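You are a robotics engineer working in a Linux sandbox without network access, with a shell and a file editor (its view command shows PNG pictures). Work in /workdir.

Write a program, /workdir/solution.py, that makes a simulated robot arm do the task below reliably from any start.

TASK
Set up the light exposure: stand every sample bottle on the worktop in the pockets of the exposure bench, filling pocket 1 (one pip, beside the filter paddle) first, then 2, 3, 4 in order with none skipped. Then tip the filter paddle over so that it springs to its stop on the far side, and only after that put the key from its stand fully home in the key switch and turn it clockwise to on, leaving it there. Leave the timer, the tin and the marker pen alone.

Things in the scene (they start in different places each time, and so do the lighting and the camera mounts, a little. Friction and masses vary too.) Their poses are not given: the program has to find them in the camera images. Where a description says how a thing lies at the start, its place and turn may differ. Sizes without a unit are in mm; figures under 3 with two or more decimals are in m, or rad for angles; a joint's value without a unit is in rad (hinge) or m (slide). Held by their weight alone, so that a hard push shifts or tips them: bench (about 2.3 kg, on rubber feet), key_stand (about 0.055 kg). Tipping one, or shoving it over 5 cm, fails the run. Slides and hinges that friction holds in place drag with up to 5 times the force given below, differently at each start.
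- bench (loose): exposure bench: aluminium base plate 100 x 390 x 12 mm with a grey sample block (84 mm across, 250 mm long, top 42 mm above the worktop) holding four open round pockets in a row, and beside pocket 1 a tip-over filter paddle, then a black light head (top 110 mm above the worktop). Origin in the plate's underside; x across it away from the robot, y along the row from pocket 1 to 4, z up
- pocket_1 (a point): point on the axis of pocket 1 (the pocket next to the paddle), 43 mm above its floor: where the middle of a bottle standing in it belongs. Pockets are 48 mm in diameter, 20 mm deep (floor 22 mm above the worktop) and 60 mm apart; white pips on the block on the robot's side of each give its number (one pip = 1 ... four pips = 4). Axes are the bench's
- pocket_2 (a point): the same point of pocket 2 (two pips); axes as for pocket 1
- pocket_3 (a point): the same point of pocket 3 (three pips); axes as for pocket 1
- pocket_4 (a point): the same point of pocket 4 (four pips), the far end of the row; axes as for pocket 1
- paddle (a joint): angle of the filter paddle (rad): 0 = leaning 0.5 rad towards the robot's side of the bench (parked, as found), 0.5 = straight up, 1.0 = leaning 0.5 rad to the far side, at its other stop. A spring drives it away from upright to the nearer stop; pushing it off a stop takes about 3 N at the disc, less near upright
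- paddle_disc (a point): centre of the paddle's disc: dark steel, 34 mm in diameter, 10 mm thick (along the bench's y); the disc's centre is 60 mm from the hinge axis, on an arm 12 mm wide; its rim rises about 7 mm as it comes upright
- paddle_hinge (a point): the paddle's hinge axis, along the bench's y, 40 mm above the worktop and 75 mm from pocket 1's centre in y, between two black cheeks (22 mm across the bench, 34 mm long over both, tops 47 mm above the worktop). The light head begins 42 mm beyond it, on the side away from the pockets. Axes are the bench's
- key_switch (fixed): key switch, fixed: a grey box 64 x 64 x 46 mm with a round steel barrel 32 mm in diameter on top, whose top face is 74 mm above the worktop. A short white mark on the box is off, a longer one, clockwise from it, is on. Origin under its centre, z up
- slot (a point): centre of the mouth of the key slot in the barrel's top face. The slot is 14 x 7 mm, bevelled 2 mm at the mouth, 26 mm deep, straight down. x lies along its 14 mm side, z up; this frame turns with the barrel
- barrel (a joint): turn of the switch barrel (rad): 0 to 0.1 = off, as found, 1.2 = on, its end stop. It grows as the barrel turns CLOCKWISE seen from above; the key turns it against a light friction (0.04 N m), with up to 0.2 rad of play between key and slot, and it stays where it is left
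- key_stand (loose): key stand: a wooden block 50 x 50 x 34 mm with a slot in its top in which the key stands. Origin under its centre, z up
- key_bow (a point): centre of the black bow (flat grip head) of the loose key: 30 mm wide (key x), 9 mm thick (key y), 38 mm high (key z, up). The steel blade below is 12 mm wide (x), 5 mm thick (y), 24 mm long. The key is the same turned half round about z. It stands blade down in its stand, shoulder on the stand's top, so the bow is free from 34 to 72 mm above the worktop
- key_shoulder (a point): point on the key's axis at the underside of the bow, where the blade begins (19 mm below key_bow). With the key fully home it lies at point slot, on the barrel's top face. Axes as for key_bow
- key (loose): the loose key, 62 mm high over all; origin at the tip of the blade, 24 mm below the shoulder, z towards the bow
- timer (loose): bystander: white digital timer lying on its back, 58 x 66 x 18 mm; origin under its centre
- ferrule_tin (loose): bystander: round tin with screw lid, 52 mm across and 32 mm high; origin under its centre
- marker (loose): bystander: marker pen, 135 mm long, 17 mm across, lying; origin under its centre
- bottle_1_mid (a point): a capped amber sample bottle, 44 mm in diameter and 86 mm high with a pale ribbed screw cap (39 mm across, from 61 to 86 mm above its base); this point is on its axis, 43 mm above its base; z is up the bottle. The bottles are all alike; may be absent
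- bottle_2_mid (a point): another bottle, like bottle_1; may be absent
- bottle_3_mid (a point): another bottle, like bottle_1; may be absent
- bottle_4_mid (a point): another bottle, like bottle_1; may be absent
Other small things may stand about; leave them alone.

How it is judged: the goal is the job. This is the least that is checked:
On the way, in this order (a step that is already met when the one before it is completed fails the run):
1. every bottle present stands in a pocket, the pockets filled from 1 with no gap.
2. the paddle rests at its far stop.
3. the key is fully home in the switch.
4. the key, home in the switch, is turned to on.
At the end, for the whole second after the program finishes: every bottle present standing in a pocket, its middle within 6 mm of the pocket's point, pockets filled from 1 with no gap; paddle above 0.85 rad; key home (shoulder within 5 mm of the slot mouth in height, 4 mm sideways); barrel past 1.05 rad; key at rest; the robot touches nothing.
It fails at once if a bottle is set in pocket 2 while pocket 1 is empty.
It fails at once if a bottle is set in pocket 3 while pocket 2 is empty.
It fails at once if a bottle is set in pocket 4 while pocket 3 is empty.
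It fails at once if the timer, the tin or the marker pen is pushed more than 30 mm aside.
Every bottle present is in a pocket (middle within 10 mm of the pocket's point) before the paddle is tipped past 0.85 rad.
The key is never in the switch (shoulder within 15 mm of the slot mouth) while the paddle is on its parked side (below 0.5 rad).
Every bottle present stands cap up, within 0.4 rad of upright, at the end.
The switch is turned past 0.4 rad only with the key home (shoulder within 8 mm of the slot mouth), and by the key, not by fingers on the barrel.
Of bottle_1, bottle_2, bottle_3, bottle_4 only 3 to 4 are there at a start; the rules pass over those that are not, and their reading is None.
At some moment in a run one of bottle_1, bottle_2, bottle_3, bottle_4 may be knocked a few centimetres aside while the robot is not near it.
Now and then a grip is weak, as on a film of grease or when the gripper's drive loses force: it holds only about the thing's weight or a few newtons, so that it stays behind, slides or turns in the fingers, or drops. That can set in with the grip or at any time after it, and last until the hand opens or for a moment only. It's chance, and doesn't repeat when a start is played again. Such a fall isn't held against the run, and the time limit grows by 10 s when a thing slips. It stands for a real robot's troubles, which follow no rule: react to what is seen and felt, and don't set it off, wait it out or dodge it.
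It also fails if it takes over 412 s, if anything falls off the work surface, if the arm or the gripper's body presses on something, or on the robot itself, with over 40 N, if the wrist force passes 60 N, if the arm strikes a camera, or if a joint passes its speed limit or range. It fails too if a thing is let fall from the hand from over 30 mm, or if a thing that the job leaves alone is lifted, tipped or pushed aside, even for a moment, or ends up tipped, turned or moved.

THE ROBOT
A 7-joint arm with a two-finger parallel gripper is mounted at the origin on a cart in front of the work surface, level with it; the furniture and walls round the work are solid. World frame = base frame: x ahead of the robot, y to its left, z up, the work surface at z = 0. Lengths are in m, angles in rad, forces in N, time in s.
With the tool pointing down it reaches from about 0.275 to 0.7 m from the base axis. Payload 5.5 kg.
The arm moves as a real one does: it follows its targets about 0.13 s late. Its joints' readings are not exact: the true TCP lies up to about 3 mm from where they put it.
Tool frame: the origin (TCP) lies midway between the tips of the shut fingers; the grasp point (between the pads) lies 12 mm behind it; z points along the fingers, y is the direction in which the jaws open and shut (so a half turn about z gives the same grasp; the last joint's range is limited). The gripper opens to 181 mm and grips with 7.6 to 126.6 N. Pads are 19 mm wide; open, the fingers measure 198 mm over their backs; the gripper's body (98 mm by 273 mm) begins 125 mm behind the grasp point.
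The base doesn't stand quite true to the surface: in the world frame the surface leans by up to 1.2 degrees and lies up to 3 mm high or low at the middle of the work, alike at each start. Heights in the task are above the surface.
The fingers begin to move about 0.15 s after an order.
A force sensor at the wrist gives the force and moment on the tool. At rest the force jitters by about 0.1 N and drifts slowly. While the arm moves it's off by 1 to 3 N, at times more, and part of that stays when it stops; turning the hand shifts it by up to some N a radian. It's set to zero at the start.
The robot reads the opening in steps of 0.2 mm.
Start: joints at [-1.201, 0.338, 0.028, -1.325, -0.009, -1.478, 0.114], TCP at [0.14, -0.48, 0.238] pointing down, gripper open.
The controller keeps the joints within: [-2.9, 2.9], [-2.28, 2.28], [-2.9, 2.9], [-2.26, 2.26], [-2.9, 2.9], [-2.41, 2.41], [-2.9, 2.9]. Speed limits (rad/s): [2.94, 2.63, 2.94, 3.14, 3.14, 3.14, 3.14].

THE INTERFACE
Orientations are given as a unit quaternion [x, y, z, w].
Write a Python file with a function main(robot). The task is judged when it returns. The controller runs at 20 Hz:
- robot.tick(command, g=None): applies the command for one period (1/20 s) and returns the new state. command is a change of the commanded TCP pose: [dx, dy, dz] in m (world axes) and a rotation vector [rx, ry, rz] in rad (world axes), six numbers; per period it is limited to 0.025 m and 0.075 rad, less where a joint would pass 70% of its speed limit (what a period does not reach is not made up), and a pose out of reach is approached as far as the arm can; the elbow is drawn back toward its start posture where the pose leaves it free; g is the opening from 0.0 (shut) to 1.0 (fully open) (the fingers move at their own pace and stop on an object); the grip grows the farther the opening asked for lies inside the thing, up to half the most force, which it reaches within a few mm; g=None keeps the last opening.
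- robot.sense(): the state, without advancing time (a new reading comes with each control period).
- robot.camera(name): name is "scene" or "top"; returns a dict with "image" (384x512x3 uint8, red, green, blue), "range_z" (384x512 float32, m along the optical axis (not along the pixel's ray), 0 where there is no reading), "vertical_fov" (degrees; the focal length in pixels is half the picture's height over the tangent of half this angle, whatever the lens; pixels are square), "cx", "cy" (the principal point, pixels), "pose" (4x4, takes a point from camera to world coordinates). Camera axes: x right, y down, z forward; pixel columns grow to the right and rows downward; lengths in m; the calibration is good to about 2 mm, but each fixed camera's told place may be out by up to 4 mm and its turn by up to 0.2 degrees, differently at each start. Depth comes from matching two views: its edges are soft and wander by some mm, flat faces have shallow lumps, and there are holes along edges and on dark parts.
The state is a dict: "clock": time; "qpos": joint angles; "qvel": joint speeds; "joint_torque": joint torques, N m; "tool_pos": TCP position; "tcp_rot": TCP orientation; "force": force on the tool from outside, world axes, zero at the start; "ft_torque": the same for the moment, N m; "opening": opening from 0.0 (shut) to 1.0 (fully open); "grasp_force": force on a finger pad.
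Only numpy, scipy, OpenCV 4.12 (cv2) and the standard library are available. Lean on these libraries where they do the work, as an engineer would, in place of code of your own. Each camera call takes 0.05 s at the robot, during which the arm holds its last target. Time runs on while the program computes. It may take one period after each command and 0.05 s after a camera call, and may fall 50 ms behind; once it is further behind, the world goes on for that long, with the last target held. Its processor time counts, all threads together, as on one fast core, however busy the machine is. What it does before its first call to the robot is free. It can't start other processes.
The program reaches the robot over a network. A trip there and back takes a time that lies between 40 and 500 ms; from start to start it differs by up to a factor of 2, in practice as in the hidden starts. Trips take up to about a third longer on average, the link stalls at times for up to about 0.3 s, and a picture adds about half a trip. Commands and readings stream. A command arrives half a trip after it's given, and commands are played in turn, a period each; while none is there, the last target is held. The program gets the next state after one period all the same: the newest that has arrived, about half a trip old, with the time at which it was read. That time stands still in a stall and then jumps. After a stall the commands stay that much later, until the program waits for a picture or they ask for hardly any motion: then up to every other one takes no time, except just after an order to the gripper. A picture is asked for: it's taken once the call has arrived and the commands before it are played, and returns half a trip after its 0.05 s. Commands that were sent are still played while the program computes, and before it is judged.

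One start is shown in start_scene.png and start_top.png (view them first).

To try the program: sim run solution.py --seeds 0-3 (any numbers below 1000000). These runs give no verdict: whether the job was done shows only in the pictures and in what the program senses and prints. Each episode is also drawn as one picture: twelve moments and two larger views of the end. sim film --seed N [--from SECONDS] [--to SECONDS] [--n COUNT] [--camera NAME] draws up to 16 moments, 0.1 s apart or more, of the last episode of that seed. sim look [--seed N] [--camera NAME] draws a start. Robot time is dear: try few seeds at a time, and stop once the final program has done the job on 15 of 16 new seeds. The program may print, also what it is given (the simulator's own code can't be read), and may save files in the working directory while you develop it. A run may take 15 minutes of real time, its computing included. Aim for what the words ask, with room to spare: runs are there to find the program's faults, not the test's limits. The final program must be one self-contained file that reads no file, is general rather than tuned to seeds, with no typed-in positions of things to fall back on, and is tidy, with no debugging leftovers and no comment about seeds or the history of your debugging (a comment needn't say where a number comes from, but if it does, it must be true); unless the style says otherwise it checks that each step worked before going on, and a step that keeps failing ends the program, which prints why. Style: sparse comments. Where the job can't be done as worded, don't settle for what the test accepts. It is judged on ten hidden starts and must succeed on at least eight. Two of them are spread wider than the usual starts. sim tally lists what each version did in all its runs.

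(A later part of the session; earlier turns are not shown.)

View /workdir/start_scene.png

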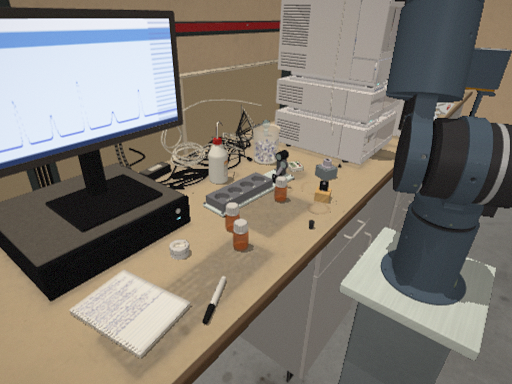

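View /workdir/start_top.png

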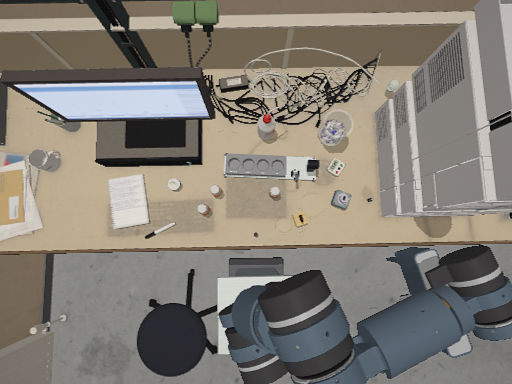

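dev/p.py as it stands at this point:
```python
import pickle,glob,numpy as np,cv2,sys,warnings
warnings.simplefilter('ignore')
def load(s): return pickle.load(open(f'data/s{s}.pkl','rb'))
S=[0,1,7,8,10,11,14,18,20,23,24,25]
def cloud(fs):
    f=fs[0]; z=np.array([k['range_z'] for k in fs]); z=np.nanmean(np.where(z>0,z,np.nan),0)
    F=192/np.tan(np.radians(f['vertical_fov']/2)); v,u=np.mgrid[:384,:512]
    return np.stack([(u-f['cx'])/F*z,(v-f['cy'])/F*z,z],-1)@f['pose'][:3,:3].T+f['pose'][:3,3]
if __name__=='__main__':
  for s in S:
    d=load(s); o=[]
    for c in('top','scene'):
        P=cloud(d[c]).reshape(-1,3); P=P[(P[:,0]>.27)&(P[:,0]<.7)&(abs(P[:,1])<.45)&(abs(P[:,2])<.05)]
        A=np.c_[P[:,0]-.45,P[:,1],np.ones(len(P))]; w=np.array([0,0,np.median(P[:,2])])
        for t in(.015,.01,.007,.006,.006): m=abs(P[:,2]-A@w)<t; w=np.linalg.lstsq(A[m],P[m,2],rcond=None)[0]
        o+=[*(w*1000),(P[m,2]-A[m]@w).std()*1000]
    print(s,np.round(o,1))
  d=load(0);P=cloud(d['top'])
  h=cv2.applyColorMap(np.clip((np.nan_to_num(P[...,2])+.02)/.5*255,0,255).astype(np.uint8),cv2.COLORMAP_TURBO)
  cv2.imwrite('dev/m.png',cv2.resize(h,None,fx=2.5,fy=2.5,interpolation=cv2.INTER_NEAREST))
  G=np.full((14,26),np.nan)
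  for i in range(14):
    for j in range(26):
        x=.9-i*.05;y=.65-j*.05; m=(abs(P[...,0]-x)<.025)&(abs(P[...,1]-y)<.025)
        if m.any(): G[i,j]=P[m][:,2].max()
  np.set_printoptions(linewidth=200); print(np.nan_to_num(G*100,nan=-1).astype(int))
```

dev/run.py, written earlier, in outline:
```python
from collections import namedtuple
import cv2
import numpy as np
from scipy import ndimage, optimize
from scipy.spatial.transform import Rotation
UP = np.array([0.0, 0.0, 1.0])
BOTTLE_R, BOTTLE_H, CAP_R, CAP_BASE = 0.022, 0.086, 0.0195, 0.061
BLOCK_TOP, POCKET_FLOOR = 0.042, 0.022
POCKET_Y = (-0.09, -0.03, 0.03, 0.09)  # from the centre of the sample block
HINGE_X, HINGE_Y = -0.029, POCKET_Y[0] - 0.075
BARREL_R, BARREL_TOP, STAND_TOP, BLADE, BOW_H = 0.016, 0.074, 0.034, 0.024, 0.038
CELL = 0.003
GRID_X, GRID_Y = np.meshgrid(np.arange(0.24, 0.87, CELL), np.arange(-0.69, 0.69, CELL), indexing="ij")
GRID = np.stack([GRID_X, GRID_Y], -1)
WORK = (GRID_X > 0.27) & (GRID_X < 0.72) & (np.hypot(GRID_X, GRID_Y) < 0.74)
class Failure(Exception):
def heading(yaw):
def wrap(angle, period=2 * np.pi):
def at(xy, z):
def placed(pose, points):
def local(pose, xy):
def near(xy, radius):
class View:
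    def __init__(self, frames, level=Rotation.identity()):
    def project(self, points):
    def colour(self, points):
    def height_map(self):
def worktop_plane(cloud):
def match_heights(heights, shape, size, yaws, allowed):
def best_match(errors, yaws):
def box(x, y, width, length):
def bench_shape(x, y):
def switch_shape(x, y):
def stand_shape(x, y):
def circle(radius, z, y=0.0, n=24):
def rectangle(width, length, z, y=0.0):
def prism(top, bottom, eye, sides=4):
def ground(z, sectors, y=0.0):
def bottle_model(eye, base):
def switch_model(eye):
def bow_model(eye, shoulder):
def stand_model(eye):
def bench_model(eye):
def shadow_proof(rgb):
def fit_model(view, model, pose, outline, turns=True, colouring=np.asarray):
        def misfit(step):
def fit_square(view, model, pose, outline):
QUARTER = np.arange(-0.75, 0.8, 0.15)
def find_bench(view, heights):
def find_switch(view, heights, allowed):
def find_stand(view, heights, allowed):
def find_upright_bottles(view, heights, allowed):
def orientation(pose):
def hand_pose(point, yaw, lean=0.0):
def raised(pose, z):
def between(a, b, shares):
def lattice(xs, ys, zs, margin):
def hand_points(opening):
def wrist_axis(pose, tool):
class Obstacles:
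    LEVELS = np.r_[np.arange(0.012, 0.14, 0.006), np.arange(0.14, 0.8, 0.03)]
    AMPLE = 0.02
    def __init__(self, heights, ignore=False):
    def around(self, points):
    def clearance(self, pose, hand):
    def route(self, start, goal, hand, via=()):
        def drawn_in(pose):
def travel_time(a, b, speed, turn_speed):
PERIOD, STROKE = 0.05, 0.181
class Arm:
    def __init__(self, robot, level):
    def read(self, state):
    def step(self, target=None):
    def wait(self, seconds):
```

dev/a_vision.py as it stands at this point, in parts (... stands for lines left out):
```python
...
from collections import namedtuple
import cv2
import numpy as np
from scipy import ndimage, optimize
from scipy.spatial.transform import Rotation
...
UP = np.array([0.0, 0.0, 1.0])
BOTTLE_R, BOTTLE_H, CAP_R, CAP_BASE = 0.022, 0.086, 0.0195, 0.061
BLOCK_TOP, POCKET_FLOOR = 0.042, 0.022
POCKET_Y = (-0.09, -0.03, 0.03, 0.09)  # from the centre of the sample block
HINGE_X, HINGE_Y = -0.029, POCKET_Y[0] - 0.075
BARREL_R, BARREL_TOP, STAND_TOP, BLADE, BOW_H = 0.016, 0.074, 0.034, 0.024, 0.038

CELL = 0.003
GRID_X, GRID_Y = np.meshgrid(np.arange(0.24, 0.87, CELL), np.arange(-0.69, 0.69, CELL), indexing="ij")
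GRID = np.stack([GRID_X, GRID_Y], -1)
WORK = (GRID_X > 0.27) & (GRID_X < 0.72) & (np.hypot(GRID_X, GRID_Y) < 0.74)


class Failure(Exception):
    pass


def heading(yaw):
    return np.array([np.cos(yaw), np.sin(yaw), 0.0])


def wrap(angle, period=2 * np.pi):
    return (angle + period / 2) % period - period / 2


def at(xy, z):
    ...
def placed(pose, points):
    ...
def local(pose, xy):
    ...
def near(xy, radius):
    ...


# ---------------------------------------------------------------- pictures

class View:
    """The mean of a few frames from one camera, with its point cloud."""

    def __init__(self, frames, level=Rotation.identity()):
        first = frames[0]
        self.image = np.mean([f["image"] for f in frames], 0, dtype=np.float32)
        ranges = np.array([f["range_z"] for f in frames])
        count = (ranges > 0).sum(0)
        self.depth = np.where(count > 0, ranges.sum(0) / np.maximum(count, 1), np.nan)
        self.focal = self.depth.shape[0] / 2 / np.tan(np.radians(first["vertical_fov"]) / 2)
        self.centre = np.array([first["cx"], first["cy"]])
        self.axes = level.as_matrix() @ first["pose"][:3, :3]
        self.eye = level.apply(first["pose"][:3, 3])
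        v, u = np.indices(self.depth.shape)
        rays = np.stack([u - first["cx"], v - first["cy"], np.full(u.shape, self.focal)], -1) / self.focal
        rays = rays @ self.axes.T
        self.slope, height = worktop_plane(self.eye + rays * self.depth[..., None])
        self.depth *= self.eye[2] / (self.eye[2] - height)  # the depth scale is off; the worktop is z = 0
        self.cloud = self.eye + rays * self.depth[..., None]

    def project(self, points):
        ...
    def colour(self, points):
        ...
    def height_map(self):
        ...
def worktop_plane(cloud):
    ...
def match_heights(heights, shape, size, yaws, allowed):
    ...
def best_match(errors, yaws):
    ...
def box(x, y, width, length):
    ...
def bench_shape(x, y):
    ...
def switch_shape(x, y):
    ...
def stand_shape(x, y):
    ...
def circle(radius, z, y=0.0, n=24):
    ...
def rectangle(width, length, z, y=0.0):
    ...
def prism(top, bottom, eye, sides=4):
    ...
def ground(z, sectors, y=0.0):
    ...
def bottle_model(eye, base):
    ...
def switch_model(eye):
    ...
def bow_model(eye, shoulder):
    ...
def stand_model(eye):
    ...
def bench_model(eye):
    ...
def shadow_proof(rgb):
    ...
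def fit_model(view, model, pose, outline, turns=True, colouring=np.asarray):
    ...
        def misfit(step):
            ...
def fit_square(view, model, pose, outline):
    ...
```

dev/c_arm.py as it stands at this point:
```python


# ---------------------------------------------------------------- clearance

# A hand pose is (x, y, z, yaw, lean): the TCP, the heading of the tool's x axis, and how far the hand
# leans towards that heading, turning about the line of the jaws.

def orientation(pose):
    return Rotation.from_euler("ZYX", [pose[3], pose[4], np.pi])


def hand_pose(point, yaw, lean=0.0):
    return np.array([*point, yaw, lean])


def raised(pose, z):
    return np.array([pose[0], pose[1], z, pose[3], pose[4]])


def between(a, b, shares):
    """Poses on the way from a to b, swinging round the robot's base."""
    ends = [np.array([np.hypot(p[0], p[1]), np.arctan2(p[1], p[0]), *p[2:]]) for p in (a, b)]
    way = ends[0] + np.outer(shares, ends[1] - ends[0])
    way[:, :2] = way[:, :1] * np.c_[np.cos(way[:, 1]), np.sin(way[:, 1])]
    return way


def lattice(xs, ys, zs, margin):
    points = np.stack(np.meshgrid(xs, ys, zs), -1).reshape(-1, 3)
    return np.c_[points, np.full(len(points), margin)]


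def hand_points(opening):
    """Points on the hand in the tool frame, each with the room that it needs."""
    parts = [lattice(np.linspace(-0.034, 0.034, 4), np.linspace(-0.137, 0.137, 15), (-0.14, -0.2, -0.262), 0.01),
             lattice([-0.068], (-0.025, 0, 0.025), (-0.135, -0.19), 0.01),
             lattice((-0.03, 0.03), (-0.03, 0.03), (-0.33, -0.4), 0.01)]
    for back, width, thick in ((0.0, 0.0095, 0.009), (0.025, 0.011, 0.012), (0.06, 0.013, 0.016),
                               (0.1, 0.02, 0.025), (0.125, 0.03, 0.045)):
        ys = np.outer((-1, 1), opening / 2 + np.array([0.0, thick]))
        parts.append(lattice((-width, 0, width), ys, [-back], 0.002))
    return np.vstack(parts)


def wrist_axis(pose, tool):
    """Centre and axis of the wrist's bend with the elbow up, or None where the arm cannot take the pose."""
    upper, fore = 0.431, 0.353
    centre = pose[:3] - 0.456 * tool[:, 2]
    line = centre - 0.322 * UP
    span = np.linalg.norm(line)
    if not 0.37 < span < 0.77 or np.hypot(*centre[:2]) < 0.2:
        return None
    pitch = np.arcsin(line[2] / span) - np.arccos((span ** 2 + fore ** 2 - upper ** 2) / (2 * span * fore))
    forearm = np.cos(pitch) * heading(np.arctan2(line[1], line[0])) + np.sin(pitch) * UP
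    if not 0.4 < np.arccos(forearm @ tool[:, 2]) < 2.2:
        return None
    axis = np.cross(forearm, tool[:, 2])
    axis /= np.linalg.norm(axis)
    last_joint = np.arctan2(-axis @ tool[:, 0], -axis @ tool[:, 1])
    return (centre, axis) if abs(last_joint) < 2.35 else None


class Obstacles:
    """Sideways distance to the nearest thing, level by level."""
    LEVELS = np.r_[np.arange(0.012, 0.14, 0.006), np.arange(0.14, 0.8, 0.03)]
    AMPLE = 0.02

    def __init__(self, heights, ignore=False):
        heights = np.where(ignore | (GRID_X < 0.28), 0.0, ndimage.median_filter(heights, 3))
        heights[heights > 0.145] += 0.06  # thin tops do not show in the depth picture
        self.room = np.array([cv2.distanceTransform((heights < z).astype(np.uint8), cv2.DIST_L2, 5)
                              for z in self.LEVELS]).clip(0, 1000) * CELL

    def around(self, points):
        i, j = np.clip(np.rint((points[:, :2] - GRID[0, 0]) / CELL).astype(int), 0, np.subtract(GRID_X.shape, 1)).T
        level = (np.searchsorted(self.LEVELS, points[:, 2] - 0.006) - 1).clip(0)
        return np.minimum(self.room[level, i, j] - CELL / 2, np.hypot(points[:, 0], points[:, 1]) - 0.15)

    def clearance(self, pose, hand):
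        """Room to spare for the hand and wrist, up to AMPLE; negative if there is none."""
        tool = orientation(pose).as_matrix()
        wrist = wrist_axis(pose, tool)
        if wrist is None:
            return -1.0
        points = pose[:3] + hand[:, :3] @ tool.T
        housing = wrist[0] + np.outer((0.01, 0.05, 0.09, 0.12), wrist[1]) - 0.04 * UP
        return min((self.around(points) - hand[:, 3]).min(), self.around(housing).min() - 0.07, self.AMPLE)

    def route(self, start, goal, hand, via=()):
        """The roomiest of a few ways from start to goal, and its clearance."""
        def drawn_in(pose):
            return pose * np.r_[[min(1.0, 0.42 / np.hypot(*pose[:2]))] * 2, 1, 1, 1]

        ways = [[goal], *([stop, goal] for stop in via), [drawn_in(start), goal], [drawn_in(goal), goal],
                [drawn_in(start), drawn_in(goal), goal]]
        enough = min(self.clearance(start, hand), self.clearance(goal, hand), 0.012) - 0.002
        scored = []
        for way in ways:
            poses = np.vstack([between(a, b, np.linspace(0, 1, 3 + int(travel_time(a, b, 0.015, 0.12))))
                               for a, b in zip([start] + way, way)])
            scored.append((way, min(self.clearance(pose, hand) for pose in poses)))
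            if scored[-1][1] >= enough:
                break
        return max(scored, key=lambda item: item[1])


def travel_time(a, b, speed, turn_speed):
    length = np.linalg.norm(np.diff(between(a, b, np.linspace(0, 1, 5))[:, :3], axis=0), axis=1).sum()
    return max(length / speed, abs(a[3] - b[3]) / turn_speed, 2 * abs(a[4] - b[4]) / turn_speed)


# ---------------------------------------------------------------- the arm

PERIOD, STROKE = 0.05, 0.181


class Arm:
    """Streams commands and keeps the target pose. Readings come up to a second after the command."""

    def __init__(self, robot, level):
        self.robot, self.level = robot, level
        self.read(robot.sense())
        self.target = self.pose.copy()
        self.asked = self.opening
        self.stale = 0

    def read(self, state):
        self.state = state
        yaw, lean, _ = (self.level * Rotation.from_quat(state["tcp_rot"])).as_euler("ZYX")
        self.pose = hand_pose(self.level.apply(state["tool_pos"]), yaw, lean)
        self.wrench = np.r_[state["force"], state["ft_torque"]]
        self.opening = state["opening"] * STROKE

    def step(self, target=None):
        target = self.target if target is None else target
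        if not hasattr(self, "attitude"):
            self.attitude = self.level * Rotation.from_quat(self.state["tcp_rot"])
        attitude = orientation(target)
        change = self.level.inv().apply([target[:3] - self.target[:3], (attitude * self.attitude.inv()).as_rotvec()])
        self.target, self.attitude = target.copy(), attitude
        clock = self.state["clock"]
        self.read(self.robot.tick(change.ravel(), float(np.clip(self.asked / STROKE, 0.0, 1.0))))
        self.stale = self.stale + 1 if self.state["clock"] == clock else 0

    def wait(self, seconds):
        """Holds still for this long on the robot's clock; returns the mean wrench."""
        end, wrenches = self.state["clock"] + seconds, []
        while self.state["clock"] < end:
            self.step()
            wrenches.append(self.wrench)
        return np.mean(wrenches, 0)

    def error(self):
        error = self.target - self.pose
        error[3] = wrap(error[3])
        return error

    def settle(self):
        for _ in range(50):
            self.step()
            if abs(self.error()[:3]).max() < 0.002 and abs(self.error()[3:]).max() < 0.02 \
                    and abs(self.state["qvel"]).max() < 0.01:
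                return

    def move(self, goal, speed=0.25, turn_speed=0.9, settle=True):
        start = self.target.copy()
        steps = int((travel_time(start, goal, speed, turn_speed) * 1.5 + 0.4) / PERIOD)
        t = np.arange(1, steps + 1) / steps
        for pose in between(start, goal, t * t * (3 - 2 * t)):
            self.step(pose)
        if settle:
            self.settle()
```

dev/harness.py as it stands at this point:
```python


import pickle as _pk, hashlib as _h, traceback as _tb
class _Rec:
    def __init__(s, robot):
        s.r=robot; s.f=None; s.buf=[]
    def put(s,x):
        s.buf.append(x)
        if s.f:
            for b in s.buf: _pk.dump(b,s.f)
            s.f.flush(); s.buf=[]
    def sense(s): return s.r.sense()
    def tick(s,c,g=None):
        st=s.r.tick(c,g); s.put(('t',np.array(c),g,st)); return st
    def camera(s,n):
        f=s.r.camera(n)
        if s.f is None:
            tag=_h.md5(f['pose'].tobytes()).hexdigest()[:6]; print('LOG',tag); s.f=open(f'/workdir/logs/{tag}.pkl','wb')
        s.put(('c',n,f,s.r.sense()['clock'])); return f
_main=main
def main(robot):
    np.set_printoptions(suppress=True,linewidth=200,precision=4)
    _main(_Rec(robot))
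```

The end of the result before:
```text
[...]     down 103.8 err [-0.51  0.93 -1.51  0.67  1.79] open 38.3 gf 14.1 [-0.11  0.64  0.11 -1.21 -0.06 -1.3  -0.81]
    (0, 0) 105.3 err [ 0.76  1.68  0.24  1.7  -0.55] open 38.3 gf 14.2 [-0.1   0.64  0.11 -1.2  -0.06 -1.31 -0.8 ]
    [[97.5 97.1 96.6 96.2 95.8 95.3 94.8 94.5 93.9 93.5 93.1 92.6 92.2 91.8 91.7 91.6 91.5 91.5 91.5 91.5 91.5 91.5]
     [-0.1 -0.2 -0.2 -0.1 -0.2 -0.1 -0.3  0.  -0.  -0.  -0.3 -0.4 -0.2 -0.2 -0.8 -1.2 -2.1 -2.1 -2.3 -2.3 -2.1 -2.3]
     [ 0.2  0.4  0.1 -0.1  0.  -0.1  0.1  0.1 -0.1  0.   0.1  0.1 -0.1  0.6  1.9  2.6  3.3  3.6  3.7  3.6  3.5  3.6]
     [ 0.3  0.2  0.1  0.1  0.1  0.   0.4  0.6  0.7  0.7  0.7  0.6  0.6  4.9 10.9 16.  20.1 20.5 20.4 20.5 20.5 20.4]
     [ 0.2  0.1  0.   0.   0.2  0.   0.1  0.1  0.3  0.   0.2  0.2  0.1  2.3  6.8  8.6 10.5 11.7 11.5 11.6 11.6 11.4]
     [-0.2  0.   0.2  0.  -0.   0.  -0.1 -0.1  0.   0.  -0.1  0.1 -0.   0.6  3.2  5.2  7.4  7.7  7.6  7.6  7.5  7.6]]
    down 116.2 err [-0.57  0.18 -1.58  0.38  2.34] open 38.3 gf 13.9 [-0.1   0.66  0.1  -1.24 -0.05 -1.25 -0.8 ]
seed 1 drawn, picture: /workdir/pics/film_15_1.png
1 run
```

```bash
cd /workdir; python3 - <<'E'
s=open('dev/a_vision.py').read()
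s=s.replace('''class Failure(Exception):
    pass
''','''class Failure(Exception):
    """The job cannot go on."""


class Setback(Exception):
    """A step went wrong and is worth another try."""
''')
s=s.replace("level=Rotation.identity()):","level=Rotation.identity(), offset=0.0):").replace('level.apply(first["pose"][:3, 3])','level.apply(first["pose"][:3, 3]) + offset')
open('dev/a_vision.py','w').write(s)
s=open('dev/c_arm.py').read()
s=s[:s.index("PERIOD, STROKE")]+'''PERIOD, STROKE = 0.05, 0.181
SENSOR_BACK = 0.28  # from the TCP to the force sensor
GRIP_RATE = 28000.0  # N of grip for each m that the opening asked for lies inside the thing
LIGHT_GRIP = 14.0  # a thing held so slides in the fingers well before the wrist's force limit


class Arm:
    """Streams commands and keeps the target pose. A command shows in the readings up to a second later."""

    def __init__(self, robot, level):
        self.robot, self.level = robot, level
        self.read(robot.sense())
        self.rebase()
        self.asked = self.opening
        self.holding = False
        self.stale = self.slack = 0

    def read(self, state):
        self.state = state
        yaw, lean, _ = (self.level * Rotation.from_quat(state["tcp_rot"])).as_euler("ZYX")
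        self.pose = hand_pose(self.level.apply(state["tool_pos"]), yaw, lean)
        self.wrench = np.r_[state["force"], state["ft_torque"]]
        self.opening = state["opening"] * STROKE
        self.squeeze = state["grasp_force"]

    def rebase(self):
        """Takes the pose of the resting arm as its target."""
        self.target = self.pose.copy()
        self.attitude = self.level * Rotation.from_quat(self.state["tcp_rot"])

    def step(self, target=None):
        change = np.zeros((2, 3))
        if target is not None:
            attitude = orientation(target)
            change = np.array([target[:3] - self.target[:3], (attitude * self.attitude.inv()).as_rotvec()])
            self.target, self.attitude = target.copy(), attitude
        clock = self.state["clock"]
        self.read(self.robot.tick(self.level.inv().apply(change).ravel(), float(np.clip(self.asked / STROKE, 0, 1))))
        self.stale = self.stale + 1 if self.state["clock"] == clock else 0
        self.slack = self.slack + 1 if self.holding and self.squeeze < 0.15 else 0
        if self.slack > 5:
            self.holding = False
            raise Setback("it slipped from the fingers")

    @property
    def stalled(self):
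        return self.stale > 1

    def wait(self, seconds):
        """Holds still for this long on the robot's clock; returns the mean wrench."""
        end, wrenches = self.state["clock"] + seconds, []
        while self.state["clock"] < end:
            self.step()
            wrenches.append(self.wrench)
        return np.mean(wrenches, 0)

    def error(self):
        error = self.target - self.pose
        error[3] = wrap(error[3])
        return error

    def settle(self, tolerance=0.002):
        for _ in range(50):
            self.step()
            error = abs(self.error())
            if error[:3].max() < tolerance and error[3:].max() < 0.02 and abs(self.state["qvel"]).max() < 0.015:
                return

    def move(self, goal, speed=0.3, turn_speed=0.9):
        start, usual = self.target.copy(), self.wrench[:3].copy()
        if abs(goal - start).max() < 1e-5:
            return
        steps = int((travel_time(start, goal, speed, turn_speed) * 1.5 + 0.4) / PERIOD)
        t = np.arange(1, steps + 1) / steps
        for pose in between(start, goal, t * t * (3 - 2 * t)):
            self.step(pose)
            usual += 0.05 * (self.wrench[:3] - usual)
            if np.linalg.norm(self.wrench[:3] - usual) > 35:
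                self.move(start, speed)
                raise Setback("the hand ran into something")

    def nudge(self, shift, speed=0.03):
        self.move(self.target + np.r_[shift, 0.0, 0.0], speed)

    def jaws(self, opening, speed=0.04):
        """Opens or shuts the fingers gently and waits for them."""
        self.holding = False
        while self.asked != opening:
            self.asked = np.clip(opening, self.asked - speed * PERIOD, self.asked + speed * PERIOD)
            self.step()
        for _ in range(20):
            self.step()
            if abs(self.opening - opening) < 0.0015:
                break

    def grip(self, width, force=LIGHT_GRIP):
        self.jaws(width - 0.001, 0.025)
        self.wait(0.5)
        for _ in range(4):
            if abs(self.squeeze - force) < 0.3 * force:
                break
            self.asked += 0.9 * (self.squeeze - force) / GRIP_RATE
            self.wait(1.0)
        log("grip", self.opening, self.squeeze, self.asked)
        if self.squeeze < 0.5 * force or abs(self.opening - width) > 0.003:
            self.jaws(width + 0.016)
            raise Setback("the grip did not take")
        self.holding = True

    def lower(self, z, speed, rest, limit=2.5):
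        """Lowers the hand towards z until it is held up. Returns the height of the touch, or None."""
        self.trace = []  # DBG
        for _ in range(1200):
            left = self.target[2] - z
            self.step(raised(self.target, self.target[2] - min(left, 0.0 if self.stalled else speed * PERIOD)))
            self.trace.append(self.wrench[2] - rest[2])  # DBG
            if self.wrench[2] - rest[2] > limit:
                return self.pose[2]
            if left < 1e-6 and self.pose[2] < z + 0.001:
                break
        return None

    def contact(self, rest, depth):
        """Force on a held thing, and where it acts in the level plane this far below the TCP."""
        self.wait(0.7)
        change = self.wait(0.3) - rest
        lever = SENSOR_BACK * orientation(self.pose).apply(UP) - depth * UP
        moment = change[3:] - np.cross(lever, change[:3])
        return change[:3], np.array([-moment[1], moment[0], 0.0]) / max(change[2], 1.0)
'''
open('dev/c_arm.py','w').write(s)
s=open('dev/b_find.py').read()
s+='''

def seated_bottles(heights, pockets):
    tops = [np.median(heights[near(pocket, 0.012)]) for pocket in pockets]
    log("pocket tops", np.array(tops))
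    return [abs(top - POCKET_FLOOR - BOTTLE_H + 0.002) < 0.009 for top in tops]


def has_moved(before, after, base):
    """Whether the bottle at base has left the place it had in the earlier view."""
    x, y, z = np.moveaxis(before.cloud - base, -1, 0)
    change = (after.depth - before.depth)[(np.hypot(x, y) < 0.032) & (z > 0.025) & (z < 0.095)]
    change = change[change > -0.08]  # not hidden by the arm
    log("moved?", len(change), np.mean(abs(change) > 0.015))
    return len(change) > 20 and np.mean(abs(change) > 0.015) > 0.2


def paddle_is_over(heights, bench):
    parked, over = (np.percentile(heights[near(placed(bench, (HINGE_X + x, HINGE_Y, 0.0)), 0.012)], 75)
                    for x in (-0.03, 0.03))
    log("paddle", parked, over)
    return over > 0.06 and over > parked + 0.02


def key_in_switch(view, switch):
    """Yaw of the key if it is seen in the switch, else None."""
    top = BARREL_TOP + BOW_H

    def model(eye):
        return ground(BARREL_TOP, 6) + bow_model(eye, BARREL_TOP)

    outline = circle(0.024, top - 0.015)
    pose, _ = min((fit_model(view, model, (*switch[:2], yaw), outline) for yaw in np.arange(4) * np.pi / 4),
                  key=lambda fit: fit[1])
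    ends = view.colour(placed(pose, [(x, 0.0, top - 0.015) for x in (-0.011, 0.011)])).mean(-1)
    lid = np.median(view.colour(placed(switch, circle(0.026, 0.046))))
    log("key in switch", pose - switch, ends / lid)
    if np.linalg.norm(pose[:2] - switch[:2]) < 0.005 and ends.max() < 0.6 * lid:
        return pose[2]
    return None
'''
open('dev/b_find.py','w').write(s)
s=open('dev/harness.py').read()
s=s.replace("    _main(_Rec(robot))","""    global _R
    _R=robot
    _main(_Rec(robot))
def log(*a):
    print('%6.1f'%_R.sense()['clock'],*[np.round(x,4) if isinstance(x,(float,np.floating)) else x for x in a])""")
open('dev/harness.py','w').write(s)
E
cat > dev/d_job.py <<'E'


# ---------------------------------------------------------------- the job

LEANS = (0.0, 0.2, -0.2, 0.4, -0.4)
CAP_GRIP = 0.069  # height of the fingertips above the bottle's base
BOW_GRIP = 0.012  # and above the key's shoulder
KEY_TURN = 1.2 + 0.17  # the barrel's travel and the key's play
BOW_SIDES = (0.009, 0.03)  # between the jaws when gripped by its faces, by its edges


def yaws_at(point, step=0.15):
    return np.arctan2(point[1], point[0]) + np.arange(-2.4, 2.41, step)


def square_yaws(point, yaw):
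    """(hand yaw, side) for the grips square to a thing of this yaw; side 1 has the jaws along its x."""
    options = [(yaw + quarter * np.pi / 2, quarter % 2) for quarter in range(-5, 6)]
    return [option for option in options if abs(option[0] - np.arctan2(point[1], point[0])) < 2.5]


def with_load(hand, lean, radius, below):
    """The hand's points with those of an upright thing whose foot is this far below the TCP."""
    foot = orientation(hand_pose(UP, 0.0, lean)).inv().apply(np.vstack([circle(radius, -below, n=8), -below * UP]))
    return np.vstack([hand, np.c_[foot, np.full(len(foot), 0.006)]])


def choose(options, what):
    """The best of (clearance, cost, choice); cost is weighed in m of clearance."""
    options = [option for option in options if option[0] > -0.003]
    if not options:
        raise Failure(f"there is no room for the hand to {what}")
    best = max(options, key=lambda option: option[0] - option[1] + 5 * min(option[0] - 0.004, 0.0))
    log("choose", what, *best)
    return best[2]


class Job:
    def __init__(self, robot):
        self.robot = robot
        self.offset = np.zeros(3)
        self.scene_frames, self.top_frames = self.pictures("scene", 1), self.pictures("top", 3)
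        slope = (View(self.scene_frames).slope + View(self.top_frames).slope) / 2
        self.level = Rotation.align_vectors([UP], [np.r_[-slope, 1.0]])[0]
        self.arm = Arm(robot, self.level)
        self.develop()
        self.bench = find_bench(self.top, self.heights)
        self.switch = find_switch(self.top, self.heights, self.off_bench())
        self.pocket_error = np.zeros(3)
        log("bench", self.bench, "switch", self.switch, "slope", slope)

    def run(self):
        self.persist(self.feel_for_switch, 2, "finding the switch by touch")
        self.count = len(self.loose_bottles())
        if self.count not in (3, 4):
            raise Failure(f"{self.count} bottles were seen")
        while sum(self.seated()) < self.count:
            self.persist(self.load_bottle, 4, "putting a bottle in its pocket")
        self.persist(self.tip_paddle, 3, "tipping the paddle")
        self.persist(self.switch_on, 4, "switching on")

    def persist(self, step, tries, what):
        for attempt in range(1, tries + 1):
            try:
                return step()
            except Setback as setback:
                print(f"{what}, try {attempt}: {setback}")
                log("setback")
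                self.look()
        raise Failure(f"{what} failed {tries} times")

    # ---- looking

    def pictures(self, camera, count):
        return [self.robot.camera(camera) for _ in range(count)]

    def develop(self):
        self.scene = View(self.scene_frames, self.level)
        self.top = View(self.top_frames, self.level, self.offset)
        self.heights = self.top.height_map()
        self.obstacles = Obstacles(self.heights)

    def look(self):
        bearing = -1.25
        yaw = np.clip(self.arm.target[3], bearing - 1.2, bearing + 1.8)
        self.travel(hand_pose(0.38 * heading(bearing) + 0.18 * UP, yaw))
        self.arm.settle(0.005)
        self.scene_frames, self.top_frames = self.pictures("scene", 1), self.pictures("top", 2)
        self.develop()

    def off_bench(self):
        x, y = local(self.bench, GRID)
        return WORK & ~box(x, y + 0.06, 0.12, 0.41)

    def pockets(self):
        return placed(self.bench, [(0.0, y, POCKET_FLOOR) for y in POCKET_Y])

    def seated(self):
        return seated_bottles(self.heights, self.pockets())

    def loose_bottles(self):
        x, y = local(self.bench, GRID)
        allowed = WORK & ~near(self.switch, 0.035) & ~box(x + 0.04, y - HINGE_Y, 0.09, 0.03)
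        allowed &= ~box(x, y + 0.22, 0.08, 0.09)
        for pocket, full in zip(self.pockets(), self.seated()):
            allowed &= ~near(pocket, 0.03 * full)
        return find_upright_bottles(self.top, self.heights, allowed)

    # ---- moving

    def travel(self, goal, heights=(0.15, 0.2, 0.26), hand=None, obstacles=None, speed=0.3, via=()):
        """Up, then across at the lowest height with room, to above goal."""
        arm, obstacles = self.arm, obstacles or self.obstacles
        hand = hand_points(arm.asked) if hand is None else hand
        routes = []
        for z in heights:
            start = raised(arm.target, z)
            way, room = obstacles.route(start, raised(goal, max(z, goal[2])), hand, [raised(v, z) for v in via])
            routes.append((start, way, room))
            if room > 0.004:
                break
        start, way, room = max(routes, key=lambda route: route[2])
        log("travel", start[2], len(way), room)
        if room < -0.008:
            raise Failure("there is no free way for the hand")
        arm.move(start, min(speed, 0.15))
        for pose in way:
            arm.move(pose, speed)

    def reach(self, goal, opening):
        self.arm.asked = opening
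        self.travel(goal)
        self.descend(goal)

    def descend(self, goal):
        self.arm.move(goal, 0.1)
        self.arm.settle(0.001)

    def without(self, point, radius):
        return Obstacles(self.heights, near(point, radius))

    # ---- calibration

    def feel_for_switch(self):
        """Shuts the fingers on the barrel until one touches, two ways, which ties the camera to the arm."""
        arm, opening = self.arm, 0.062
        obstacles, hand = self.without(self.switch, 0.05), hand_points(opening)
        centre = at(self.switch, BARREL_TOP - 0.008)
        poses = [hand_pose(centre, yaw, lean) for yaw in yaws_at(centre) for lean in LEANS]
        poses = [(obstacles.clearance(pose, hand), pose) for pose in poses]
        pair = choose([(min(room_a, room_b), 0.015 * abs(np.cos(a[3] - b[3])) + 0.015 * (abs(a[4]) + abs(b[4]))
                        + 0.001 * (abs(a[3] - arm.target[3]) + abs(a[3] - b[3])), (a, b))
                       for room_a, a in poses for room_b, b in poses
                       if min(room_a, room_b) > -0.003 and abs(np.sin(a[3] - b[3])) > 0.6], "feel the barrel")
        lines, places = [], []
        arm.asked = opening
        for pose in pair:
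            self.travel(pose, (0.1, 0.15) if lines else (0.15, 0.2))
            self.descend(pose)
            arm.wait(0.4)
            rest = arm.wait(0.3)
            if not lines:
                log("rebase", arm.error() * 1000)
                arm.rebase()
            while arm.squeeze < 0.8 and arm.asked > 0.028:
                arm.asked -= 0.0 if arm.stalled else 0.005 * PERIOD
                arm.step()
            line, gap, touched = heading(arm.pose[3] + np.pi / 2)[:2], arm.opening / 2 - BARREL_R, arm.pose[:2]
            side = np.sign((arm.wait(0.3) - rest)[:2] @ line)
            arm.jaws(opening, 0.1)
            if not -0.001 < gap < 0.0145:
                raise Setback("the barrel was not felt")
            lines.append(line)
            places.append(touched @ line + side * gap)
        shift = at(np.linalg.solve(lines, places) - self.switch[:2], 0.0)
        log("offset", shift * 1000)
        self.offset, self.switch, self.bench = self.offset + shift, self.switch + shift, self.bench + shift
        self.develop()

    # ---- bottles

    def load_bottle(self):
        seated, loose = self.seated(), self.loose_bottles()
        if sum(seated) >= self.count:
            return
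        if sum(seated) + len(loose) < self.count:
            raise Failure("a bottle is missing")
        index = seated.index(False)
        pocket = self.pockets()[index]
        porch = pocket - 0.09 * heading(self.bench[2])
        base = min(loose, key=lambda bottle: np.linalg.norm(bottle - porch) - 10 * bottle[2])
        obstacles = self.without(base, 0.033)
        pick, place = self.plan_transfer(base, pocket + self.pocket_error, obstacles)

        arm = self.arm
        arm.asked = 0.066
        self.travel(pick)
        arm.move(raised(pick, pick[2] + 0.05), 0.15)
        now = View(self.pictures("scene", 1), self.level)
        if any(has_moved(self.scene, now, bottle) for bottle in loose):
            raise Setback("a bottle has moved")
        self.descend(pick)
        arm.grip(2 * CAP_R)
        hand = with_load(hand_points(2 * CAP_R), pick[4], BOTTLE_R, CAP_GRIP - 0.004)
        heights = CAP_GRIP + np.array([0.064, 0.11, 0.135])
        self.travel(place, heights, hand, obstacles, 0.12, [np.r_[porch, place[3:]]])
        if not self.seat_bottle(place):
            self.travel(pick, heights, hand, obstacles, 0.12)
            self.set_down(pick[2], 2 * CAP_R)
            raise Setback("the bottle would not go in")
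        self.pocket_error += 0.7 * at(arm.target - place, 0.0)
        arm.jaws(0.05)
        self.look()
        if not self.seated()[index]:
            raise Setback("the bottle is not seen in its pocket")

    def plan_transfer(self, base, target, obstacles):
        options = []
        for lean in LEANS:
            ends = [[(obstacles.clearance(pose, hand), pose)
                     for pose in (hand_pose(point + CAP_GRIP * UP, yaw, lean) for yaw in yaws_at(point, 0.2))]
                    for point, hand in ((base, hand_points(0.066)), (target, hand_points(0.05)))]
            options += [(room_a + room_b - Obstacles.AMPLE if min(room_a, room_b) > 0.01 else min(room_a, room_b) - 0.0,
                         0.025 * abs(lean) + 0.004 * abs(a[3] - b[3]) + 0.001 * abs(a[3] - self.arm.target[3]), (a, b))
                        for room_a, a in ends[0] for room_b, b in ends[1]]
        return choose(options, "move a bottle")

    def seat_bottle(self, place):
        """Lowers the bottle into the pocket; where it lands on the rim, the moment shows the way in."""
        arm = self.arm
        rim = place[2] + BLOCK_TOP - POCKET_FLOOR
        arm.move(raised(arm.target, rim + 0.02), 0.1)
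        for attempt in range(7):
            arm.settle(0.001)
            rest = arm.wait(0.4)
            touch = (arm.lower(rim + 0.006, 0.012, rest, 4.0) or arm.lower(rim - 0.005, 0.003, rest)
                     or arm.lower(place[2] + 0.006, 0.008, rest, 4.0) or arm.lower(place[2] - 0.007, 0.003, rest))
            log("bottle touch", touch and (touch - place[2]) * 1000, (arm.pose - place) * 1000)
            if touch is None or touch < rim - 0.008:
                return True
            force, point = arm.contact(rest, CAP_GRIP)
            log("rim", force, point * 1000)
            if np.linalg.norm(point) < 0.008:  # it stands flat: it has slid down in the fingers
                return True
            arm.nudge(0.005 * UP)
            arm.nudge(-0.002 * point / np.linalg.norm(point))
        return False

    def set_down(self, z, width):
        arm = self.arm
        arm.move(raised(arm.target, z + 0.018), 0.08)
        arm.settle()
        arm.lower(z - 0.008, 0.004, arm.wait(0.4))
        arm.jaws(width + 0.02)

    # ---- paddle

    def tip_paddle(self):
        """Pushes the disc with the shut fingers until it is well past upright; the spring does the rest."""
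        if paddle_is_over(self.heights, self.bench):
            return
        x, y = local(self.bench, GRID)
        obstacles, hand = Obstacles(self.heights, box(x - HINGE_X, y - HINGE_Y, 0.13, 0.04)), hand_points(0.0)
        ends = placed(self.bench, [(HINGE_X + x, HINGE_Y, 0.088) for x in (-0.068, -0.012)])
        start, end = choose([(min(obstacles.clearance(hand_pose(p, yaw), hand) for p in ends),
                              0.003 * side + 0.001 * abs(yaw - self.arm.target[3]), [hand_pose(p, yaw) for p in ends])
                             for yaw, side in square_yaws(ends[0], self.bench[2])], "tip the paddle")
        self.reach(start, 0.0)
        self.arm.move(end, 0.03)
        self.arm.nudge(-0.01 * heading(self.bench[2]))
        self.look()
        if not paddle_is_over(self.heights, self.bench):
            raise Setback("the paddle is not at its far stop")

    # ---- key

    def switch_on(self):
        yaw = key_in_switch(self.top, self.switch)
        if yaw is None:
            turned = self.insert_key()
        else:
            turned = wrap(self.switch[2] - yaw - 0.7, np.pi) + 0.7
        self.turn_key(turned)
        self.look()
        yaw = key_in_switch(self.top, self.switch)
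        if yaw is None or abs(wrap(self.switch[2] - KEY_TURN - yaw, np.pi)) > 0.15:
            raise Setback("the key is not seen turned to on")

    def sweep(self, pose, side, angle, obstacles):
        """How far the hand can turn clockwise from pose, up to angle, and its least clearance on the way."""
        hand = hand_points(BOW_SIDES[side] + 0.016)
        reached, least = 0.0, obstacles.clearance(pose, hand)
        for turn in np.linspace(0.0, angle, 21)[1:]:
            room = obstacles.clearance(pose - (0, 0, 0, turn, 0), hand)
            if min(room, least) < 0.002:
                break
            reached, least = turn, min(least, room)
        return reached, least

    def insert_key(self):
        """Takes the key from its stand and pushes it home. Returns how far it is turned from off."""
        stand = find_stand(self.top, self.heights, self.off_bench() & ~near(self.switch, 0.05))
        log("stand", stand)
        if stand is None:
            raise Failure("the key is missing")
        obstacles = Obstacles(self.heights, near(stand, 0.042) | near(self.switch, 0.05))
        turned, options = 0.05, []
        for lean in LEANS:
            for yaw, side in square_yaws(self.switch, self.switch[2] - turned):
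                place = hand_pose(at(self.switch, BARREL_TOP + BOW_GRIP), yaw, lean)
                reached, room = self.sweep(place, side, KEY_TURN + 0.1, obstacles)
                for pick_yaw, pick_side in square_yaws(stand, stand[2]):
                    if pick_side == side:
                        pick = hand_pose(at(stand, STAND_TOP + BOW_GRIP), pick_yaw, lean)
                        cost = 0.02 * abs(lean) + 0.001 * (side + abs(pick_yaw - yaw)) + 0.008 * (reached < KEY_TURN)
                        options.append((min(room, obstacles.clearance(pick, hand_points(BOW_SIDES[side] + 0.024)), 0.01),
                                        cost, (pick, place, side)))
        pick, place, self.key_side = choose(options, "move the key")
        arm, width = self.arm, BOW_SIDES[self.key_side]
        self.reach(pick, width + 0.024)
        arm.grip(width)
        arm.nudge((BLADE + 0.006) * UP)
        hand = with_load(hand_points(width), pick[4], 0.012, BOW_GRIP + BLADE)
        heights = place[2] + BLADE + np.array([0.018, 0.06])
        self.travel(place, heights, hand, obstacles, 0.1)
        if not self.seat_key(place):
            self.travel(pick, heights, hand, obstacles, 0.1)
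            self.seat_key(pick)
            arm.jaws(width + 0.016)
            raise Setback("the key would not go in")
        return turned

    def seat_key(self, place):
        arm = self.arm
        mouth = place[2] + BLADE
        arm.move(raised(arm.target, mouth + 0.018), 0.1)
        for attempt in range(8):
            arm.settle(0.0007)
            rest = arm.wait(0.4)
            touch = (arm.lower(mouth + 0.005, 0.01, rest, 4.0) or arm.lower(mouth - 0.005, 0.0025, rest)
                     or arm.lower(place[2] + 0.005, 0.006, rest, 4.0) or arm.lower(place[2] - 0.006, 0.0025, rest))
            force, point = arm.contact(rest, BOW_GRIP + BLADE)
            log("key touch", touch and (touch - place[2]) * 1000, (arm.pose - place) * 1000, force, point * 1000)
            if touch is None or touch < place[2] + 0.005:
                return True
            arm.nudge(0.004 * UP)
            arm.nudge(-0.0015 * point / np.linalg.norm(point))
        return False

    def turn_key(self, turned):
        """Turns the key to the stop, taking a new grip where the hand runs out of room."""
        arm, obstacles = self.arm, self.without(self.switch, 0.05)
        centre, full = at(self.switch, BARREL_TOP + BOW_GRIP), KEY_TURN + 0.12
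        for _ in range(4):
            if arm.holding:
                arm.nudge(0.0015 * UP)
            else:
                options = []
                for yaw, side in square_yaws(centre, self.switch[2] - turned):
                    for pose in (hand_pose(centre, yaw, lean) for lean in LEANS):
                        reached, room = self.sweep(pose, side, full - turned, obstacles)
                        options.append((min(room, 0.008), 0.01 * abs(pose[4]) + 0.001 * side - 0.03 * reached, (pose, side)))
                pose, self.key_side = choose(options, "turn the key")
                arm.asked = BOW_SIDES[self.key_side] + 0.016
                self.travel(pose, (0.135, 0.16, 0.2))
                self.descend(pose)
                arm.grip(BOW_SIDES[self.key_side])
            angle = self.sweep(arm.target, self.key_side, full - turned, obstacles)[0]
            turned += self.twist(angle, KEY_TURN - 0.2 - turned)
            done = angle > full - turned - 1e-6 and self.stopped or turned > full - 0.01
            arm.holding = False
            arm.move(arm.target + (0, 0, 0, 0.06, 0), turn_speed=0.3)
            arm.jaws(BOW_SIDES[self.key_side] + 0.016)
            if self.stopped or turned > full - 0.01:
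                return
        raise Setback("the hand has no room to turn the key")

    def twist(self, angle, free):
        """Turns the hand clockwise about the barrel, slowly beyond free, until the key prises the fingers apart."""
        arm = self.arm
        start, squeeze, turn = arm.target.copy(), arm.squeeze, 0.0
        arm_of = at(start[:2] - self.switch[:2], start[2])
        self.stopped = False
        rest = arm.wait(0.3)  # DBG
        trace = []  # DBG
        for _ in range(500):
            if not arm.stalled:
                turn = min(angle, turn + (0.25 if turn < free else 0.08) * PERIOD)
            arm.step(hand_pose(placed((*self.switch[:2], -turn), arm_of), start[3] - turn, start[4]))
            reached = wrap(start[3] - arm.pose[3])
            trace.append([reached, arm.squeeze, arm.opening * 1000, *(arm.wrench - rest)[[0, 1, 2, 5]]])  # DBG
            if reached > free and arm.squeeze > squeeze + 12:
                self.stopped = True
                break
            if reached > angle - 0.01:
                break
        log("twist", angle, free, self.stopped, "\n", np.array(trace[::-10][::-1]).T.round(2))
        return turn


def main(robot):
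    try:
        Job(robot).run()
    except Failure as failure:
        print(f"Stopped: {failure}")
    else:
        print("Done: bottles in, paddle over, key on.")
E
cat > dev/mk.sh <<'E'
cd /workdir; cat dev/a_vision.py dev/b_find.py dev/c_arm.py dev/d_job.py $1 dev/harness.py > dev/run.py
E
sh dev/mk.sh; sim run dev/run.py --seeds 0
```

```text
seed 0: ran (5.44 s, 1.23 s of it while the program computed)
  peaks (forces smoothed over 0.04 s; joint_speed as a share of its limit): {'wrist_N': 0.05, 'joint_speed': 0.0}
  printed:
    LOG 322147
       3.8 bench [ 0.6325 -0.0738 -0.1041] switch [ 0.3833 -0.244   0.2088] slope [-0.0053  0.0098]
       3.9 choose feel the barrel 0.02 0.0026 (array([ 0.3833, -0.244 ,  0.066 , -1.3168,  0.    ]), array([ 0.3833, -0.244 ,  0.066 , -2.8168,  0.    ]))
       3.9 travel 0.15 2 -0.0403
    Stopped: there is no free way for the hand
1 run
```

```bash
cd /workdir; python3 - <<'E'
s=open('dev/c_arm.py').read()
s=s.replace("heights = np.where(ignore | (GRID_X < 0.28), 0.0, ndimage.median_filter(heights, 3))","robot = (GRID_X < 0.34) & (heights > 0.15)\n        heights = np.where(ignore | robot, 0.0, ndimage.median_filter(heights, 3))")
open('dev/c_arm.py','w').write(s)
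E
sh dev/mk.sh; cat > dev/dry.py <<'E'
import sys,time; from p import load,S
import run as M, numpy as np
from scipy.spatial.transform import Rotation as R
np.set_printoptions(suppress=True,linewidth=200,precision=3)
class Fake:
    def __init__(s,d): s.d=d; s.s=dict(d['s']); s.n=0
    def sense(s): return dict(s.s)
    def camera(s,n): s.n+=1; return s.d[n][s.n%3]
    def tick(s,c,g):
        assert np.linalg.norm(c[:3])<.025 and np.linalg.norm(c[3:])<.075
        s.s.update(clock=s.s['clock']+.05,tool_pos=s.s['tool_pos']+c[:3],tcp_rot=(R.from_rotvec(c[3:])*R.from_quat(s.s['tcp_rot'])).as_quat(),opening=g,grasp_force=14. if g*.181<.0395 else 0); return dict(s.s)
L=M.log
M.log=lambda *a: L(*a) if a[0] in('choose',) or a[0]=='travel' and (a[3]<.008 or a[2]>2) else None
for sd in map(int,sys.argv[1:]) if sys.argv[1:] else S:
    print('== seed',sd); f=M._R=Fake(load(sd)); j=M.Job(f); t=time.time()
    try:
        try: j.feel_for_switch()
        except M.Setback as e: print(e)
        j.offset*=0; j.__init__(f)
        bs=j.loose_bottles(); j.count=len(bs)
        for i in range(j.count):
            j.seated=lambda:[k<i for k in range(4)]; j.loose_bottles=lambda:bs[i:]
            try: j.load_bottle()
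            except M.Setback as e: pass
        try: j.tip_paddle()
        except M.Setback: pass
        j.turn_key(j.insert_key()); j.look()
    except M.Failure as e: print('FAIL',e)
    print('cpu',time.time()-t)
E
cd dev; ln -sfn ../data data; python3 dry.py 0 18 14 2>&1 | cut -c1-220
```

```text
== seed 0
   0.0 choose feel the barrel 0.02 0.0026 (array([ 0.383, -0.244,  0.066, -1.317,  0.   ]), array([ 0.383, -0.244,  0.066,  0.183,  0.   ]))
   0.0 travel 0.15 2 -0.0673
FAIL there is no free way for the hand
cpu 0.252871036529541
== seed 18
   0.0 choose feel the barrel 0.02 0.0178 (array([ 0.538, -0.419,  0.066, -1.412,  0.   ]), array([ 0.538, -0.419,  0.066, -2.162, -0.4  ]))
   0.0 travel 0.15 1 -0.0715
FAIL there is no free way for the hand
cpu 0.10319852828979492
== seed 14
   0.0 choose feel the barrel 0.02 0.0099 (array([ 0.46 , -0.389,  0.066, -1.003,  0.   ]), array([ 0.46 , -0.389,  0.066, -2.203, -0.2  ]))
   0.0 travel 0.15 1 -0.0685
FAIL there is no free way for the hand
cpu 0.13310718536376953
```

```bash
cd /workdir/dev; cat > t3.py <<'E'
from p import load
from run import *
d=load(18);v=View(d['top']);H=v.height_map()
cv2.imwrite('m.png',cv2.resize(cv2.applyColorMap(np.clip(np.sqrt(H.clip(0))*300,0,255).astype('u1'),cv2.COLORMAP_TURBO)[::-1,::-1],None,fx=3,fy=3,interpolation=0))
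E
python3 t3.py
```

View /workdir/dev/m.png

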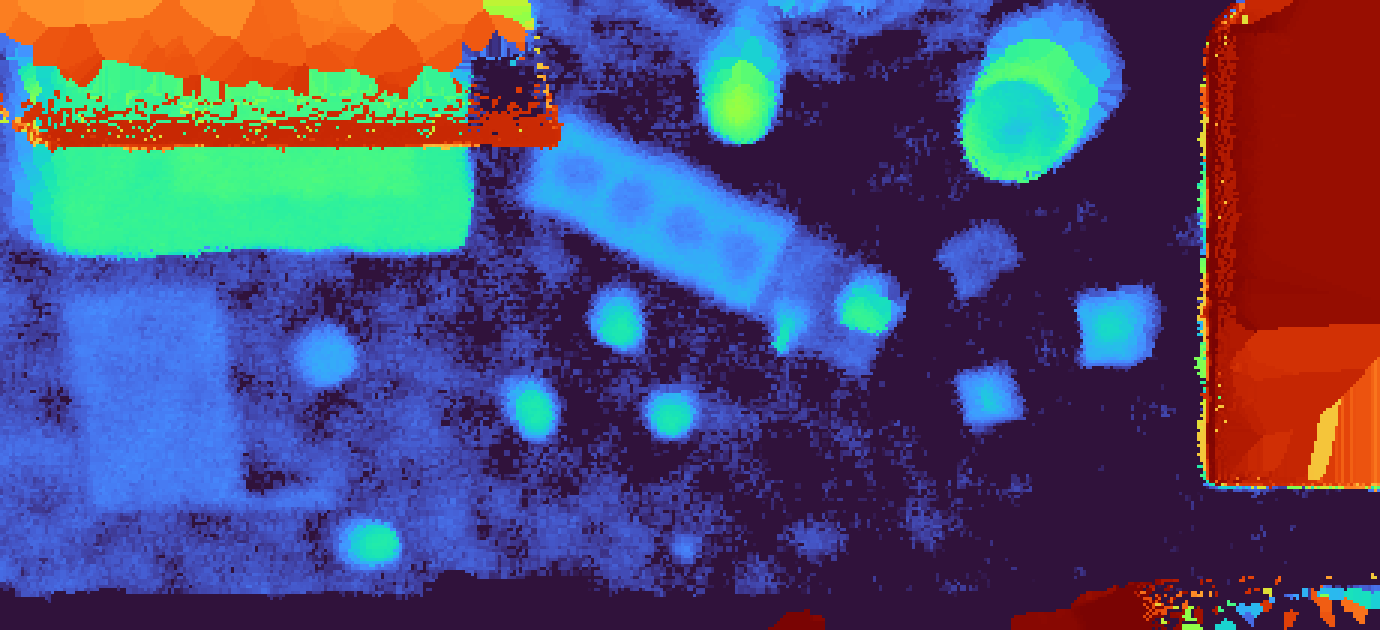

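```bash
cd /workdir; sed -i 's/robot = (GRID_X < 0.34) & (heights > 0.15)/robot = (GRID_X < 0.27) | ((GRID_X < 0.34) \& ((heights > 0.15) | (GRID_Y < -0.42)))/' dev/c_arm.py; sh dev/mk.sh; cd dev; python3 dry.py 0 18 14 20 7 10 2>&1 | cut -c1-220
```

```text
== seed 0
   0.0 choose feel the barrel 0.02 0.0026 (array([ 0.383, -0.244,  0.066, -1.317,  0.   ]), array([ 0.383, -0.244,  0.066,  0.183,  0.   ]))
   0.0 travel 0.15 2 -0.0433
FAIL there is no free way for the hand
cpu 0.27457737922668457
== seed 18
   0.0 choose feel the barrel 0.02 0.0178 (array([ 0.538, -0.419,  0.066, -1.412,  0.   ]), array([ 0.538, -0.419,  0.066, -2.162, -0.4  ]))
   0.0 travel 0.2 1 -0.0283
FAIL there is no free way for the hand
cpu 0.17204523086547852
== seed 14
   0.0 choose feel the barrel 0.02 0.0099 (array([ 0.46 , -0.389,  0.066, -1.003,  0.   ]), array([ 0.46 , -0.389,  0.066, -2.203, -0.2  ]))
   bottle [0.344 0.342 0.   ] [-0.001  0.003] 0.0829 0.58
   bottle [0.406 0.19  0.   ] [-0.004 -0.001] 0.0842 0.83
   bottle [0.44  0.014 0.   ] [-0.003 -0.001] 0.0844 0.51
   bottle [0.529 0.114 0.   ] [-0.004  0.001] 0.0822 0.66
  20.8 choose move a bottle 0.02 0.0004 (array([ 0.44 ,  0.014,  0.069, -2.167,  0.   ]), array([ 0.597, -0.152,  0.091, -2.249,  0.   ]))
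  48.5 choose move a bottle 0.02 0.0001 (array([ 0.44 ,  0.014,  0.069, -2.167,  0.   ]), array([ 0.603, -0.092,  0.091, -2.152,  0.   ]))
  76.0 choose move a bottle 0.02 0.0004 (array([ 0.44 ,  0.014,  0.069, -2.167,  0.   ]), array([ 0.609, -0.032,  0.091, -2.253,  0.   ]))
 103.6 choose move a bottle 0.02 0.001 (array([ 0.529,  0.114,  0.069, -1.388,  0.   ]), array([ 0.615,  0.027,  0.091, -1.356,  0.   ]))
 132.5 choose tip the paddle 0.02 0.0013 [array([ 0.493, -0.217,  0.088, -0.099,  0.   ]), array([ 0.549, -0.222,  0.088, -0.099,  0.   ])]
 144.8 choose move the key 0.0065 0.0135 (array([ 0.408, -0.243,  0.046,  1.206,  0.2  ]), array([ 0.46 , -0.39 ,  0.086,  1.71 ,  0.2  ]), 1)
 176.8 choose turn the key 0.008 -0.0131 (array([ 0.46 , -0.39 ,  0.086, -0.797, -0.2  ]), 0)
 176.8 travel 0.135 3 0.0125
cpu 5.538671970367432
== seed 20
   0.0 choose feel the barrel 0.02 0.0079 (array([ 0.468, -0.39 ,  0.066, -0.994,  0.   ]), array([ 0.468, -0.39 ,  0.066, -2.344, -0.2  ]))
   bottle [0.407 0.166 0.   ] [-0.003 -0.002] 0.0833 0.69
   bottle [0.426 0.068 0.   ] [ 0.001 -0.005] 0.0841 0.74
   bottle [ 0.433 -0.125  0.   ] [ 0.004 -0.005] 0.085 0.54
   bottle [0.483 0.203 0.   ] [-0.003  0.002] 0.0791 0.57
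  21.1 choose move a bottle 0.02 0.0005 (array([ 0.433, -0.125,  0.069, -2.282,  0.   ]), array([ 0.603, -0.11 ,  0.091, -2.381,  0.   ]))
  47.3 choose move a bottle 0.02 0.0001 (array([ 0.433, -0.125,  0.069, -2.282,  0.   ]), array([ 0.609, -0.051,  0.091, -2.283,  0.   ]))
  74.5 choose move a bottle 0.02 0.0012 (array([ 0.433, -0.125,  0.069, -1.482,  0.   ]), array([ 0.616,  0.009,  0.091, -1.386,  0.   ]))
 102.3 choose move a bottle 0.0199 0.0006 (array([ 0.483,  0.203,  0.069, -1.603,  0.   ]), array([ 0.623,  0.068,  0.091, -1.691,  0.   ]))
 132.5 choose tip the paddle 0.02 0.0016 [array([ 0.498, -0.174,  0.088, -0.113,  0.   ]), array([ 0.554, -0.18 ,  0.088, -0.113,  0.   ])]
 145.5 choose move the key 0.0065 0.0096 (array([ 0.437, -0.224,  0.046, -1.768,  0.   ]), array([ 0.468, -0.39 ,  0.086, -1.199,  0.   ]), 1)
 178.8 choose turn the key 0.008 -0.009 (array([ 0.468, -0.39 ,  0.086, -0.703, -0.2  ]), 0)
cpu 6.220864295959473
== seed 7
   0.0 choose feel the barrel 0.02 0.0026 (array([ 0.388, -0.271,  0.066, -1.36 ,  0.   ]), array([ 0.388, -0.271,  0.066, -2.86 ,  0.   ]))
   0.0 travel 0.15 2 -0.0457
FAIL there is no free way for the hand
cpu 0.18198513984680176
== seed 10
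   0.0 choose feel the barrel 0.02 0.0026 (array([ 0.437, -0.057,  0.066, -1.33 ,  0.   ]), array([ 0.437, -0.057,  0.066,  0.17 ,  0.   ]))
   0.0 travel 0.15 2 -0.0427
FAIL there is no free way for the hand
cpu 0.2077958583831787
```

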